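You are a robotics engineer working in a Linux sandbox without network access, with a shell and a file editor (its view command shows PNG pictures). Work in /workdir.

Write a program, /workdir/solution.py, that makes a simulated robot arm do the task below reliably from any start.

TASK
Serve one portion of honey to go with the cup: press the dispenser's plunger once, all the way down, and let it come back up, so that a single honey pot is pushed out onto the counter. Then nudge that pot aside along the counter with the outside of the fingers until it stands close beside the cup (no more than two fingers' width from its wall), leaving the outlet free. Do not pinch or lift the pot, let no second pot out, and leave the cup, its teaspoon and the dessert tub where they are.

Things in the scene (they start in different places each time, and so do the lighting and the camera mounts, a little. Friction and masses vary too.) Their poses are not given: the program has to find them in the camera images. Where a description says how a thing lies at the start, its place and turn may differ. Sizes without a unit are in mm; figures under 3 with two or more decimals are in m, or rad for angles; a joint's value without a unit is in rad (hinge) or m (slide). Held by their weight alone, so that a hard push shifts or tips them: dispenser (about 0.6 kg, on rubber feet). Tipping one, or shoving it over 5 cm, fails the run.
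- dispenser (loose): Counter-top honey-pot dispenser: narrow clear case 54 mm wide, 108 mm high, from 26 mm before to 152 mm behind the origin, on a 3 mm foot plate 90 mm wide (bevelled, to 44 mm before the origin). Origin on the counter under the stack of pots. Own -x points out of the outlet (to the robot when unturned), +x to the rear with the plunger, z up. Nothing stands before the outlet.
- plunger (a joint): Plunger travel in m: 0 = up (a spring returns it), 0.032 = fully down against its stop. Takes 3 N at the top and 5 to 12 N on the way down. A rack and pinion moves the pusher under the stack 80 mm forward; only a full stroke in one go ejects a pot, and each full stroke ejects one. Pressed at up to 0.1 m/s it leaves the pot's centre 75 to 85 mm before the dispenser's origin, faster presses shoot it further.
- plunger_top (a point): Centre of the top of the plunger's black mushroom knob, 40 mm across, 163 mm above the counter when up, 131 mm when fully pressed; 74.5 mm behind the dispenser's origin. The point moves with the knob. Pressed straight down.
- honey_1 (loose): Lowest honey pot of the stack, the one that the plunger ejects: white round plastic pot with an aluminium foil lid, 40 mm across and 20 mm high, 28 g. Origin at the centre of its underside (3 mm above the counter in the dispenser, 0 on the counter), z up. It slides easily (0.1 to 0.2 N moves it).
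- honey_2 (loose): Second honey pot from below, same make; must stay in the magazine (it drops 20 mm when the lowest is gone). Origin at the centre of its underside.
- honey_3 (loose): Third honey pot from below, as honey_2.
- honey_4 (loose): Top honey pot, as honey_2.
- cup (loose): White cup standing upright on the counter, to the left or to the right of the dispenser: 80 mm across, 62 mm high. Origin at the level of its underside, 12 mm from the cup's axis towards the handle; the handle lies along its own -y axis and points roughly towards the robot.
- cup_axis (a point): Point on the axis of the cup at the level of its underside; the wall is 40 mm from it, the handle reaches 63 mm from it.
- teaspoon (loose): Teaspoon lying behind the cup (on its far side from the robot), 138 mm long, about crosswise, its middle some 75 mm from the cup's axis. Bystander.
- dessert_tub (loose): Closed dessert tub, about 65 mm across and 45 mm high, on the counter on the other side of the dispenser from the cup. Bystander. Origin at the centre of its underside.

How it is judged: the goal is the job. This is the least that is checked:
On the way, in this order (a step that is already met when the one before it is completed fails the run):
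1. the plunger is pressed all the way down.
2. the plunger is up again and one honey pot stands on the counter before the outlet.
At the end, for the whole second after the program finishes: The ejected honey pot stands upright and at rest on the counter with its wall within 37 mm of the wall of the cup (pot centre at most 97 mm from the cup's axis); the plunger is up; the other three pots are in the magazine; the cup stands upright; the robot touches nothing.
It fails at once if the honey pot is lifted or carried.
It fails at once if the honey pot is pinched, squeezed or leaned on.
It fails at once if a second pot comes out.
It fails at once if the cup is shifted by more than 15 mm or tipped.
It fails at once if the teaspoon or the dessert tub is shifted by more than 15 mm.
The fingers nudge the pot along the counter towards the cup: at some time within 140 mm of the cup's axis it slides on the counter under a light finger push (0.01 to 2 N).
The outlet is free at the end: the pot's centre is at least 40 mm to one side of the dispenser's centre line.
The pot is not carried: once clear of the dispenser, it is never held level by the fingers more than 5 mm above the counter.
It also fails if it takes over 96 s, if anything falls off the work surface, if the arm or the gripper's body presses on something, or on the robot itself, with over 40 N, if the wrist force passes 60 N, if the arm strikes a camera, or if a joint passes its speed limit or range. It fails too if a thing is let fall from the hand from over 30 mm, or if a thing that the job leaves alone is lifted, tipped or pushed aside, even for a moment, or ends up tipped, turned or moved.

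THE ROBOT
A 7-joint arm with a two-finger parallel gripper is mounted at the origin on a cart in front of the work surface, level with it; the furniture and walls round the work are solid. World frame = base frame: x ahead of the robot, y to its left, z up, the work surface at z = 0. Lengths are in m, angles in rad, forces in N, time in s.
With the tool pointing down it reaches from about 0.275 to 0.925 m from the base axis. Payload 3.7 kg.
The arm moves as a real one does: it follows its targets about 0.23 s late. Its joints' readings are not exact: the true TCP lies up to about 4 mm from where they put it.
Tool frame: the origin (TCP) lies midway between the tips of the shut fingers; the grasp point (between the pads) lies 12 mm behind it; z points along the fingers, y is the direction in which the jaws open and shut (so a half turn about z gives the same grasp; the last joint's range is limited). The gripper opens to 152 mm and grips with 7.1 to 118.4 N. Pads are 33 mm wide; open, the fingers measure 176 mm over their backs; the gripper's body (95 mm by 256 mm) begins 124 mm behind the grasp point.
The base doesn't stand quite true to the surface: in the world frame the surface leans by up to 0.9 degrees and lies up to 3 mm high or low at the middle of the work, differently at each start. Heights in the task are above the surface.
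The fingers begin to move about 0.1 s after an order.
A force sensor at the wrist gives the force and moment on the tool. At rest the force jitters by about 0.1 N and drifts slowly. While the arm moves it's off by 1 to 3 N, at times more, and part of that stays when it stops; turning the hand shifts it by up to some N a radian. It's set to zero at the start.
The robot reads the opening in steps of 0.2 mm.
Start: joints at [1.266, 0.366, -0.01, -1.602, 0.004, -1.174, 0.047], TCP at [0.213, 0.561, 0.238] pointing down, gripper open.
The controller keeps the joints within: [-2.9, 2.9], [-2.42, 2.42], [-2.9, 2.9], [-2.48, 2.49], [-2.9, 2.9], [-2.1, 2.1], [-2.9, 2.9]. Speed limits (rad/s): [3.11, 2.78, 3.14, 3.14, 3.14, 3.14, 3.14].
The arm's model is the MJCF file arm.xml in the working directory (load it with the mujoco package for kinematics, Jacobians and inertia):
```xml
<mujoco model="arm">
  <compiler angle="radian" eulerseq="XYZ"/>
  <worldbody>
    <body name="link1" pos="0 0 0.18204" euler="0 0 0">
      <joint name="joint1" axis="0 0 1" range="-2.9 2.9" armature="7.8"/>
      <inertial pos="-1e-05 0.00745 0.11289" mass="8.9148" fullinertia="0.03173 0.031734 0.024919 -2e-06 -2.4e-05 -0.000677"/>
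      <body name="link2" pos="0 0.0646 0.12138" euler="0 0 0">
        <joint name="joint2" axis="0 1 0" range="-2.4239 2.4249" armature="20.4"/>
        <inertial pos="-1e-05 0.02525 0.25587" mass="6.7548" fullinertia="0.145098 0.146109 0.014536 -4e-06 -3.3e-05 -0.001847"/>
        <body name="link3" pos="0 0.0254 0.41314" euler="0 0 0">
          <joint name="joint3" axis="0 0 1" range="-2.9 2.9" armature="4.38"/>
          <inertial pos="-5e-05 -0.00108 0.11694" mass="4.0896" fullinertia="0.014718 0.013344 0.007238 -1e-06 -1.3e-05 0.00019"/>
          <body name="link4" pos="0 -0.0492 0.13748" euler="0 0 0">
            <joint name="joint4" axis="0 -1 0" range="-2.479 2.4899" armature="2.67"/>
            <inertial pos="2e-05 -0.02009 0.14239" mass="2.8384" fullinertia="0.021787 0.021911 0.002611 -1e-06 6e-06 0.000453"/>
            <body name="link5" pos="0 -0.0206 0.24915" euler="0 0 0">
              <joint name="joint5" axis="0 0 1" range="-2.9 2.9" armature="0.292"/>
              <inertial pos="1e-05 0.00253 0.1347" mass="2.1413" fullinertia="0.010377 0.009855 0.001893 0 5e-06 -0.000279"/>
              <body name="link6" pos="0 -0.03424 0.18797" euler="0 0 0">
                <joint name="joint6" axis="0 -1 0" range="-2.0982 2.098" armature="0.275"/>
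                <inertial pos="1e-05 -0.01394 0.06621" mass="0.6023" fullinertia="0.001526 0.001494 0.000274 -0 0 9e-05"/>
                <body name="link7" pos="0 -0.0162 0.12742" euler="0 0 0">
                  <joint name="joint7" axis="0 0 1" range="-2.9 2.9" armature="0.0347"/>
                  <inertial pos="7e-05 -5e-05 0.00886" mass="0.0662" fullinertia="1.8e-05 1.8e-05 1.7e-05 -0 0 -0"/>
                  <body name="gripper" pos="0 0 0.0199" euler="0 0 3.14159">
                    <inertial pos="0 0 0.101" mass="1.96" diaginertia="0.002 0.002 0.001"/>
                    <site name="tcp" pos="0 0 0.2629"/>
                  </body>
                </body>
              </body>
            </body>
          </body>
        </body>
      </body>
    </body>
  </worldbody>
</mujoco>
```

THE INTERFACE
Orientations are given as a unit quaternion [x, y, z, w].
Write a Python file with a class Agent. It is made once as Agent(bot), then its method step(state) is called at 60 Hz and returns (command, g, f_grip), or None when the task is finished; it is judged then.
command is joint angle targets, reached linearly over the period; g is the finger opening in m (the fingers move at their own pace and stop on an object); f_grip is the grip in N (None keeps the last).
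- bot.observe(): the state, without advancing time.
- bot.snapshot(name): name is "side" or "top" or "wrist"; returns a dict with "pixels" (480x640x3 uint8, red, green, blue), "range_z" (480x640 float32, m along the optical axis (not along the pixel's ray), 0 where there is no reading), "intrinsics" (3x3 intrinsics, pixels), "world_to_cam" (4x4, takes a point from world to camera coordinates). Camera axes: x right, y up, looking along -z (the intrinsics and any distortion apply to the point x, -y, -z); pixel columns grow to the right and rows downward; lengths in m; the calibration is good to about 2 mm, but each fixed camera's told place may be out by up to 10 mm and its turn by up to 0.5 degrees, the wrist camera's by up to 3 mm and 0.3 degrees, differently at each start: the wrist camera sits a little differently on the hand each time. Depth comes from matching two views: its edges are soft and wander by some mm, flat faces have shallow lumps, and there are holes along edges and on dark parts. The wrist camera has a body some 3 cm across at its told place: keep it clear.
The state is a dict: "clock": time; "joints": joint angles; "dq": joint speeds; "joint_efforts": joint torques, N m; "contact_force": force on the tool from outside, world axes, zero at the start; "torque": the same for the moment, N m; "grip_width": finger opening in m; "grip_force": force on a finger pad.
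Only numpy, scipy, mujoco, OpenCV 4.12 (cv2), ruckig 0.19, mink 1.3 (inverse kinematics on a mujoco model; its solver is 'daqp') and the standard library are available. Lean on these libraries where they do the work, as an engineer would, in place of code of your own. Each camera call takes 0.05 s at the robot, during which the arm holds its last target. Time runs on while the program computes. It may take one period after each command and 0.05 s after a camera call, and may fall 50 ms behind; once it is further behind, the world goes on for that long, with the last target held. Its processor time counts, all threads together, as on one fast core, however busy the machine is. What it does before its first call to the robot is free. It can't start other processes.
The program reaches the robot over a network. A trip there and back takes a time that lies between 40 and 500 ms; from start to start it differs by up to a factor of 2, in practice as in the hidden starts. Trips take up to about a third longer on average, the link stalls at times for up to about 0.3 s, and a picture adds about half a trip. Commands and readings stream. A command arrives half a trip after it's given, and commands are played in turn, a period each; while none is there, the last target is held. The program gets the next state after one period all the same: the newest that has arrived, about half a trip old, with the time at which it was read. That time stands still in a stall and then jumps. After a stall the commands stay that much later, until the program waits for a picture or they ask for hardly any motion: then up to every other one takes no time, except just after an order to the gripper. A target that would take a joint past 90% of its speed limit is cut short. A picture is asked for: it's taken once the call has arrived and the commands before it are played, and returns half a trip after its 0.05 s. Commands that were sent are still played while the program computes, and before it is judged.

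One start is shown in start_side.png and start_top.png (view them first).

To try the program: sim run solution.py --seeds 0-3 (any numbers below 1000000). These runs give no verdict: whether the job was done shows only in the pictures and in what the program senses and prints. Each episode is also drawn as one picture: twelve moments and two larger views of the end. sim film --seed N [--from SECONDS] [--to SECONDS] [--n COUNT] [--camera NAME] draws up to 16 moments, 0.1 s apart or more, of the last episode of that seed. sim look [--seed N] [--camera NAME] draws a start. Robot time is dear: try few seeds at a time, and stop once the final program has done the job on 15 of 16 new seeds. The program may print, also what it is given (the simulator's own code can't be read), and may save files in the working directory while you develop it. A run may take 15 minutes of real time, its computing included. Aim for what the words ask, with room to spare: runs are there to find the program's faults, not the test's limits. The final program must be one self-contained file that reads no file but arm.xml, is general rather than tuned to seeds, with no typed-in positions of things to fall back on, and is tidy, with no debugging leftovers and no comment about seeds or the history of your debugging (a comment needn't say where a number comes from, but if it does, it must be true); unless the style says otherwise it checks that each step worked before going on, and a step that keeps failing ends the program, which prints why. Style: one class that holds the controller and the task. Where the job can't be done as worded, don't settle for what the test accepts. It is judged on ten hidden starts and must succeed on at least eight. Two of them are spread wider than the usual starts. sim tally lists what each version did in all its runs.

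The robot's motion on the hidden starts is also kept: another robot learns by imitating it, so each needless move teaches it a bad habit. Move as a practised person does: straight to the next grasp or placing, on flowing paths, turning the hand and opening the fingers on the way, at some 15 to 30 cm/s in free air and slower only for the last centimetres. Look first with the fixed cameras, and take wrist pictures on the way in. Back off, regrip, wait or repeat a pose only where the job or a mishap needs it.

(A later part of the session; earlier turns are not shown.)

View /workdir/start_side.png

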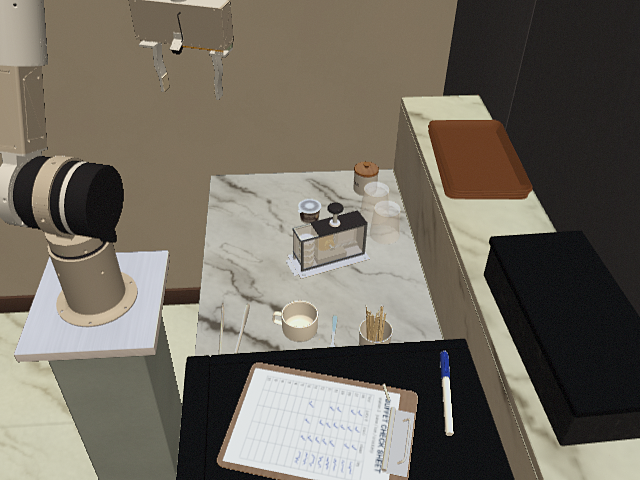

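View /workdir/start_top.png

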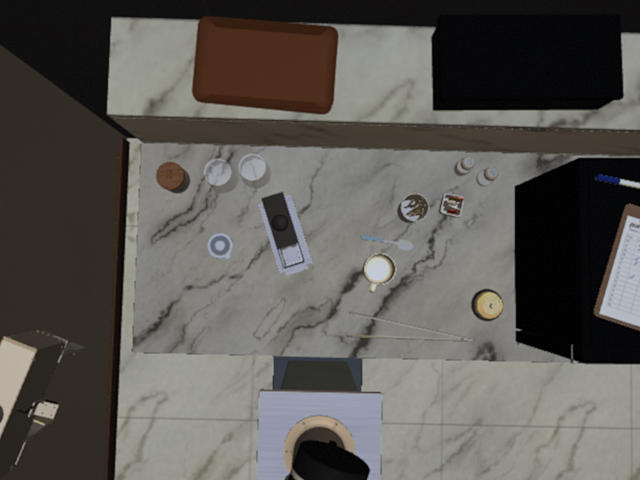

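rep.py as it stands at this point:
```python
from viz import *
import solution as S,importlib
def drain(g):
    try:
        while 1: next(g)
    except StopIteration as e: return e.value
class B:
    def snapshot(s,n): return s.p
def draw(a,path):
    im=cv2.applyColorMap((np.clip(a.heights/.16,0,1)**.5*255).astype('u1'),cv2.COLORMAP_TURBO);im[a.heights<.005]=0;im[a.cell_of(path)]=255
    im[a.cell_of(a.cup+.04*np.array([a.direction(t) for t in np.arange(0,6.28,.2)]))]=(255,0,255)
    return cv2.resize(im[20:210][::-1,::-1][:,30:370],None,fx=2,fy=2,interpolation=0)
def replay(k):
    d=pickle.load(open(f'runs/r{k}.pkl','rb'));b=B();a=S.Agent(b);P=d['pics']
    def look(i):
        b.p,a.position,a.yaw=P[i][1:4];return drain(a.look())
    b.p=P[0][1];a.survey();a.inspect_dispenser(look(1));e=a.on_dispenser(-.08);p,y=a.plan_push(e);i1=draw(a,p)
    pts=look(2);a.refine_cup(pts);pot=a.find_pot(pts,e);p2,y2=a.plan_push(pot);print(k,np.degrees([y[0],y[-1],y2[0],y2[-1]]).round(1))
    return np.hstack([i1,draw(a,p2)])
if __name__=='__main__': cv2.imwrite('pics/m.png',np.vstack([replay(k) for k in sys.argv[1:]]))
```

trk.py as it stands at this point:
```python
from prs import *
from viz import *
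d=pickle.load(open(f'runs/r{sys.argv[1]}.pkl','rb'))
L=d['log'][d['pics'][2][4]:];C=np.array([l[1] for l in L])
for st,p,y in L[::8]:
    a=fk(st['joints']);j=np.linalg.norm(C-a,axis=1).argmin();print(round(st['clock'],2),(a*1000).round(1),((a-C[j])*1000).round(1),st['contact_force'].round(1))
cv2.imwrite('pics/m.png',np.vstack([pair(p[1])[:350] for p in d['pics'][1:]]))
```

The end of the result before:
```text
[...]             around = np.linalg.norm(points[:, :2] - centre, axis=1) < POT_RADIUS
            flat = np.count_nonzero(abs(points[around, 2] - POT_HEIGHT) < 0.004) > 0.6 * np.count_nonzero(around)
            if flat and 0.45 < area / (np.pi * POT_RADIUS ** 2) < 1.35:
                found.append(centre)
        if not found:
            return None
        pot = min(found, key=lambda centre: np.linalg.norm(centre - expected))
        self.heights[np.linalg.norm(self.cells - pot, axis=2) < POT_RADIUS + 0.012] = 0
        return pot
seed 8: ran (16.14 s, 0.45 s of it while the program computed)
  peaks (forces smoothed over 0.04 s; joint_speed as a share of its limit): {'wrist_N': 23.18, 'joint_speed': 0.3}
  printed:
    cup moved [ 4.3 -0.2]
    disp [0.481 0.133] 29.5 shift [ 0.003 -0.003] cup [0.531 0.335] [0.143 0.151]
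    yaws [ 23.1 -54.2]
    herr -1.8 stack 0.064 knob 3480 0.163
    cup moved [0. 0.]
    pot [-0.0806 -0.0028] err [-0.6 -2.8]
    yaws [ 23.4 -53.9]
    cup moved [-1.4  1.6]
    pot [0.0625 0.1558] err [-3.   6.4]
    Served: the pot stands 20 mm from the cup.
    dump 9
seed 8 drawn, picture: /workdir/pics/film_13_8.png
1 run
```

```bash
cd /workdir; for s in $(seq 10 45); do sim look --seed $s --camera top >/dev/null; done; python -c "
import cv2,numpy as np
im=[cv2.putText(cv2.imread(f'pics/look_{i}.png')[135:375,120:520].copy(),str(i),(5,230),0,.7,(0,0,255),2) for i in range(10,46)]
cv2.imwrite('pics/m.png',cv2.resize(np.vstack([np.hstack(im[r:r+6]) for r in range(0,36,6)]),None,fx=.83,fy=.83,interpolation=cv2.INTER_AREA))"
```

View /workdir/pics/m.png

View /workdir/pics/film_13_8.png

```text
[ WARN:0@0.282] global loadsave.cpp:275 findDecoder imread_('pics/look_43.png'): can't open/read file: check file path/integrity
Traceback (most recent call last):
  File "<string>", line 3, in <module>
    im=[cv2.putText(cv2.imread(f'pics/look_{i}.png')[135:375,120:520].copy(),str(i),(5,230),0,.7,(0,0,255),2) for i in range(10,46)]
                    ~~~~~~~~~~~~~~~~~~~~~~~~~~~~~~~~^^^^^^^^^^^^^^^^^
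TypeError: 'NoneType' object is not subscriptable
```

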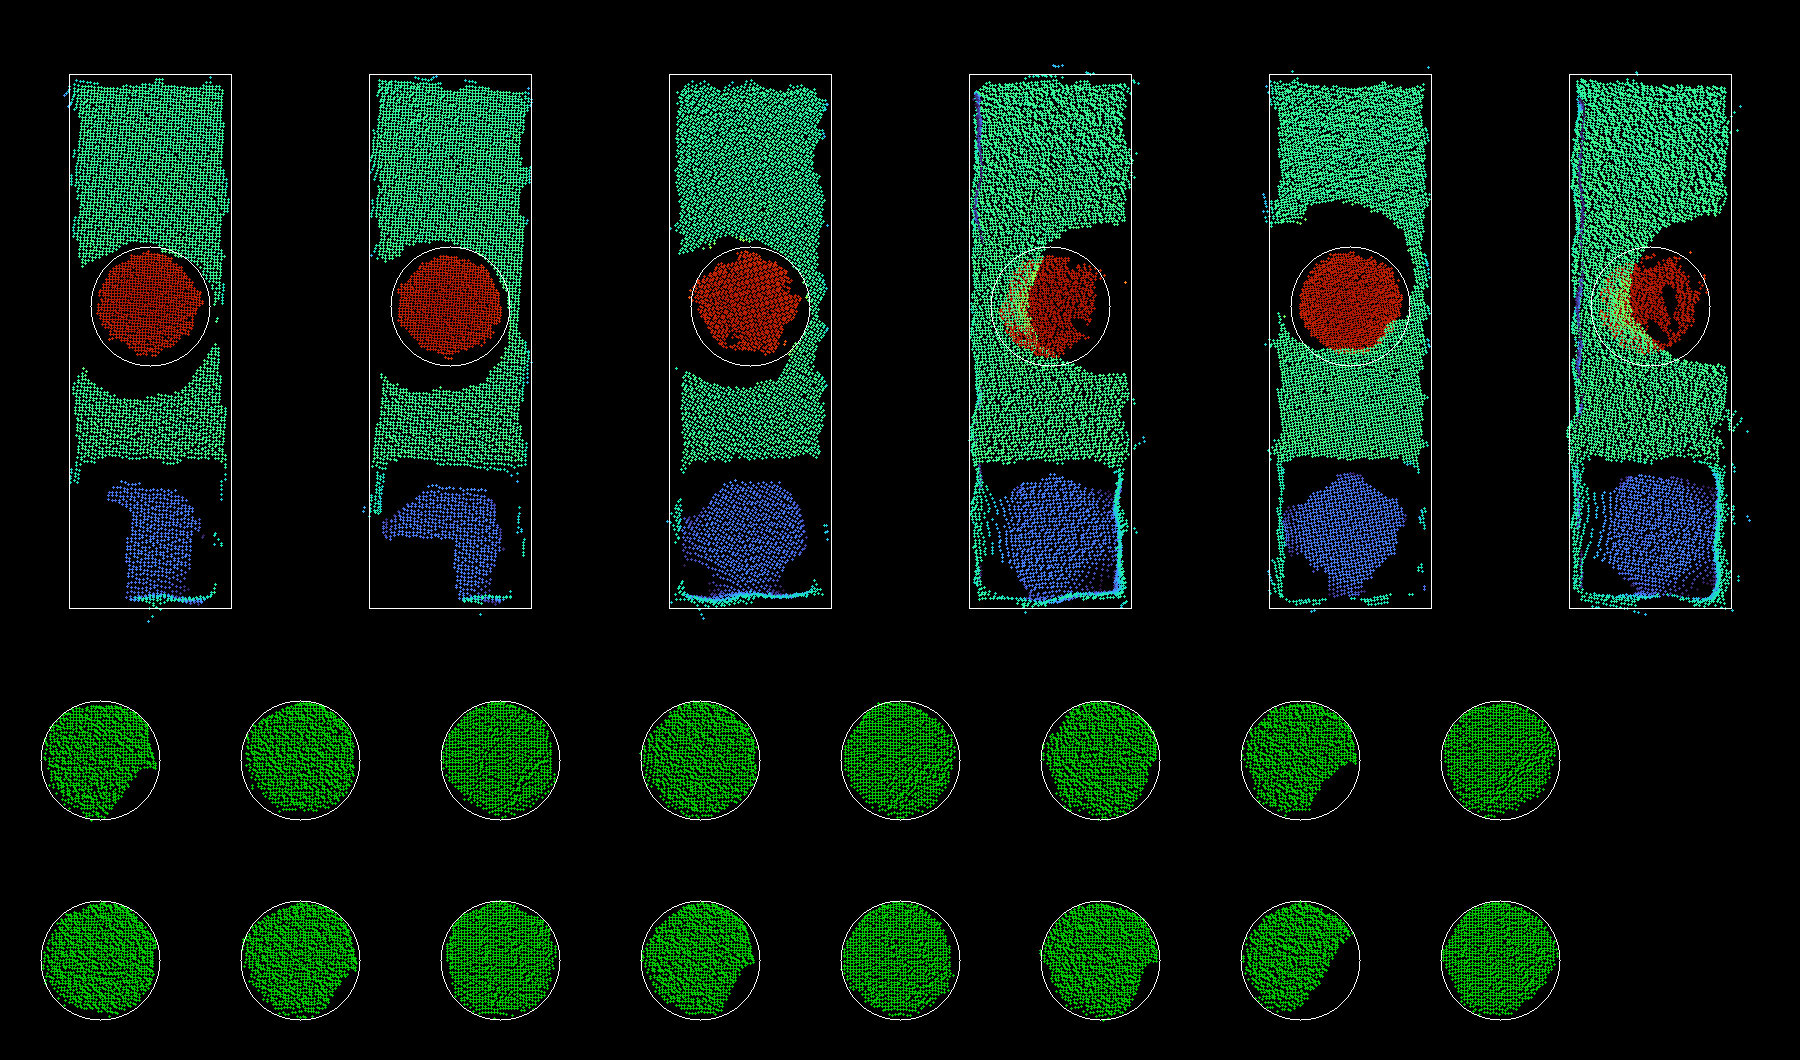

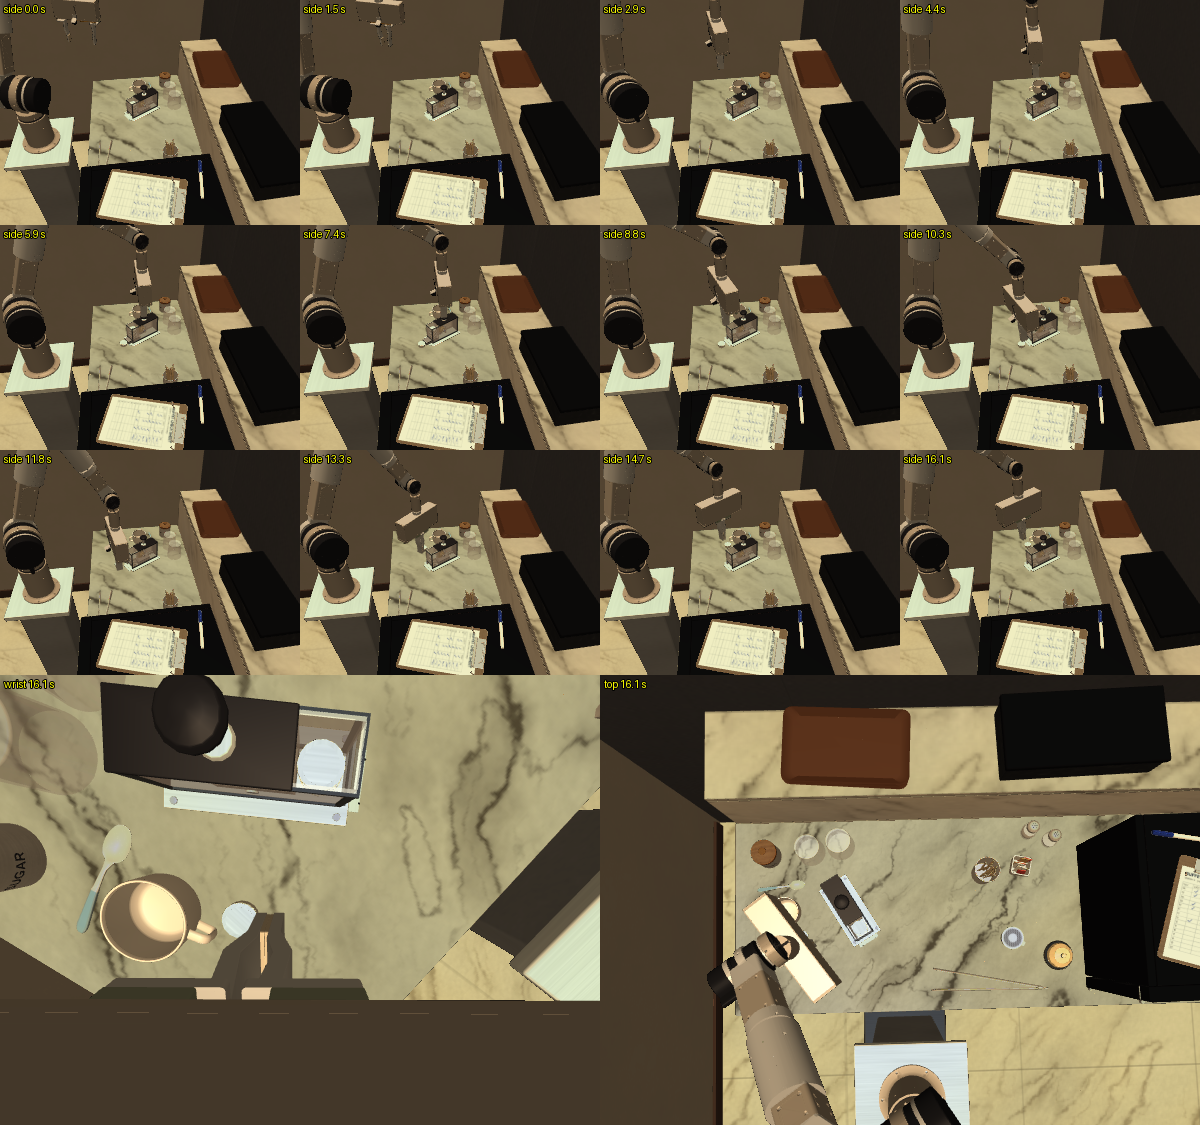

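```bash
cd /workdir; sim look --seed 43 --camera top; ls pics | grep -c look; python rep.py 9 8 3; cp pics/m.png pics/w.png; python -c "
import cv2,numpy as np,os
ids=[i for i in range(10,46) if os.path.exists(f'pics/look_{i}.png')]
im=[cv2.putText(cv2.imread(f'pics/look_{i}.png')[135:375,120:520].copy(),str(i),(5,230),0,.7,(0,0,255),2) for i in ids]
im+=[im[0]*0]*(36-len(im))
cv2.imwrite('pics/m.png',cv2.resize(np.vstack([np.hstack(im[r:r+6]) for r in range(0,36,6)]),None,fx=.83,fy=.83,interpolation=cv2.INTER_AREA))"
```

View /workdir/pics/m.png

View /workdir/pics/w.png

```text
picture: /workdir/pics/look_43.png
43
9 [ 23.1 -54.2  23.4 -53.9]
Traceback (most recent call last):
  File "/workdir/rep.py", line 20, in <module>
    if __name__=='__main__': cv2.imwrite('pics/m.png',np.vstack([replay(k) for k in sys.argv[1:]]))
                                                                 ~~~~~~^^^
  File "/workdir/rep.py", line 18, in replay
    pts=look(2);a.refine_cup(pts);pot=a.find_pot(pts,e);p2,y2=a.plan_push(pot);print(k,np.degrees([y[0],y[-1],y2[0],y2[-1]]).round(1))
                                                              ~~~~~~~~~~~^^^^^
  File "/workdir/solution.py", line 167, in plan_push
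    towards_pot = np.arctan2(*(pot - self.cup)[::-1])
                               ~~~~^~~~~~~~~~
TypeError: unsupported operand type(s) for -: 'NoneType' and 'float'
```

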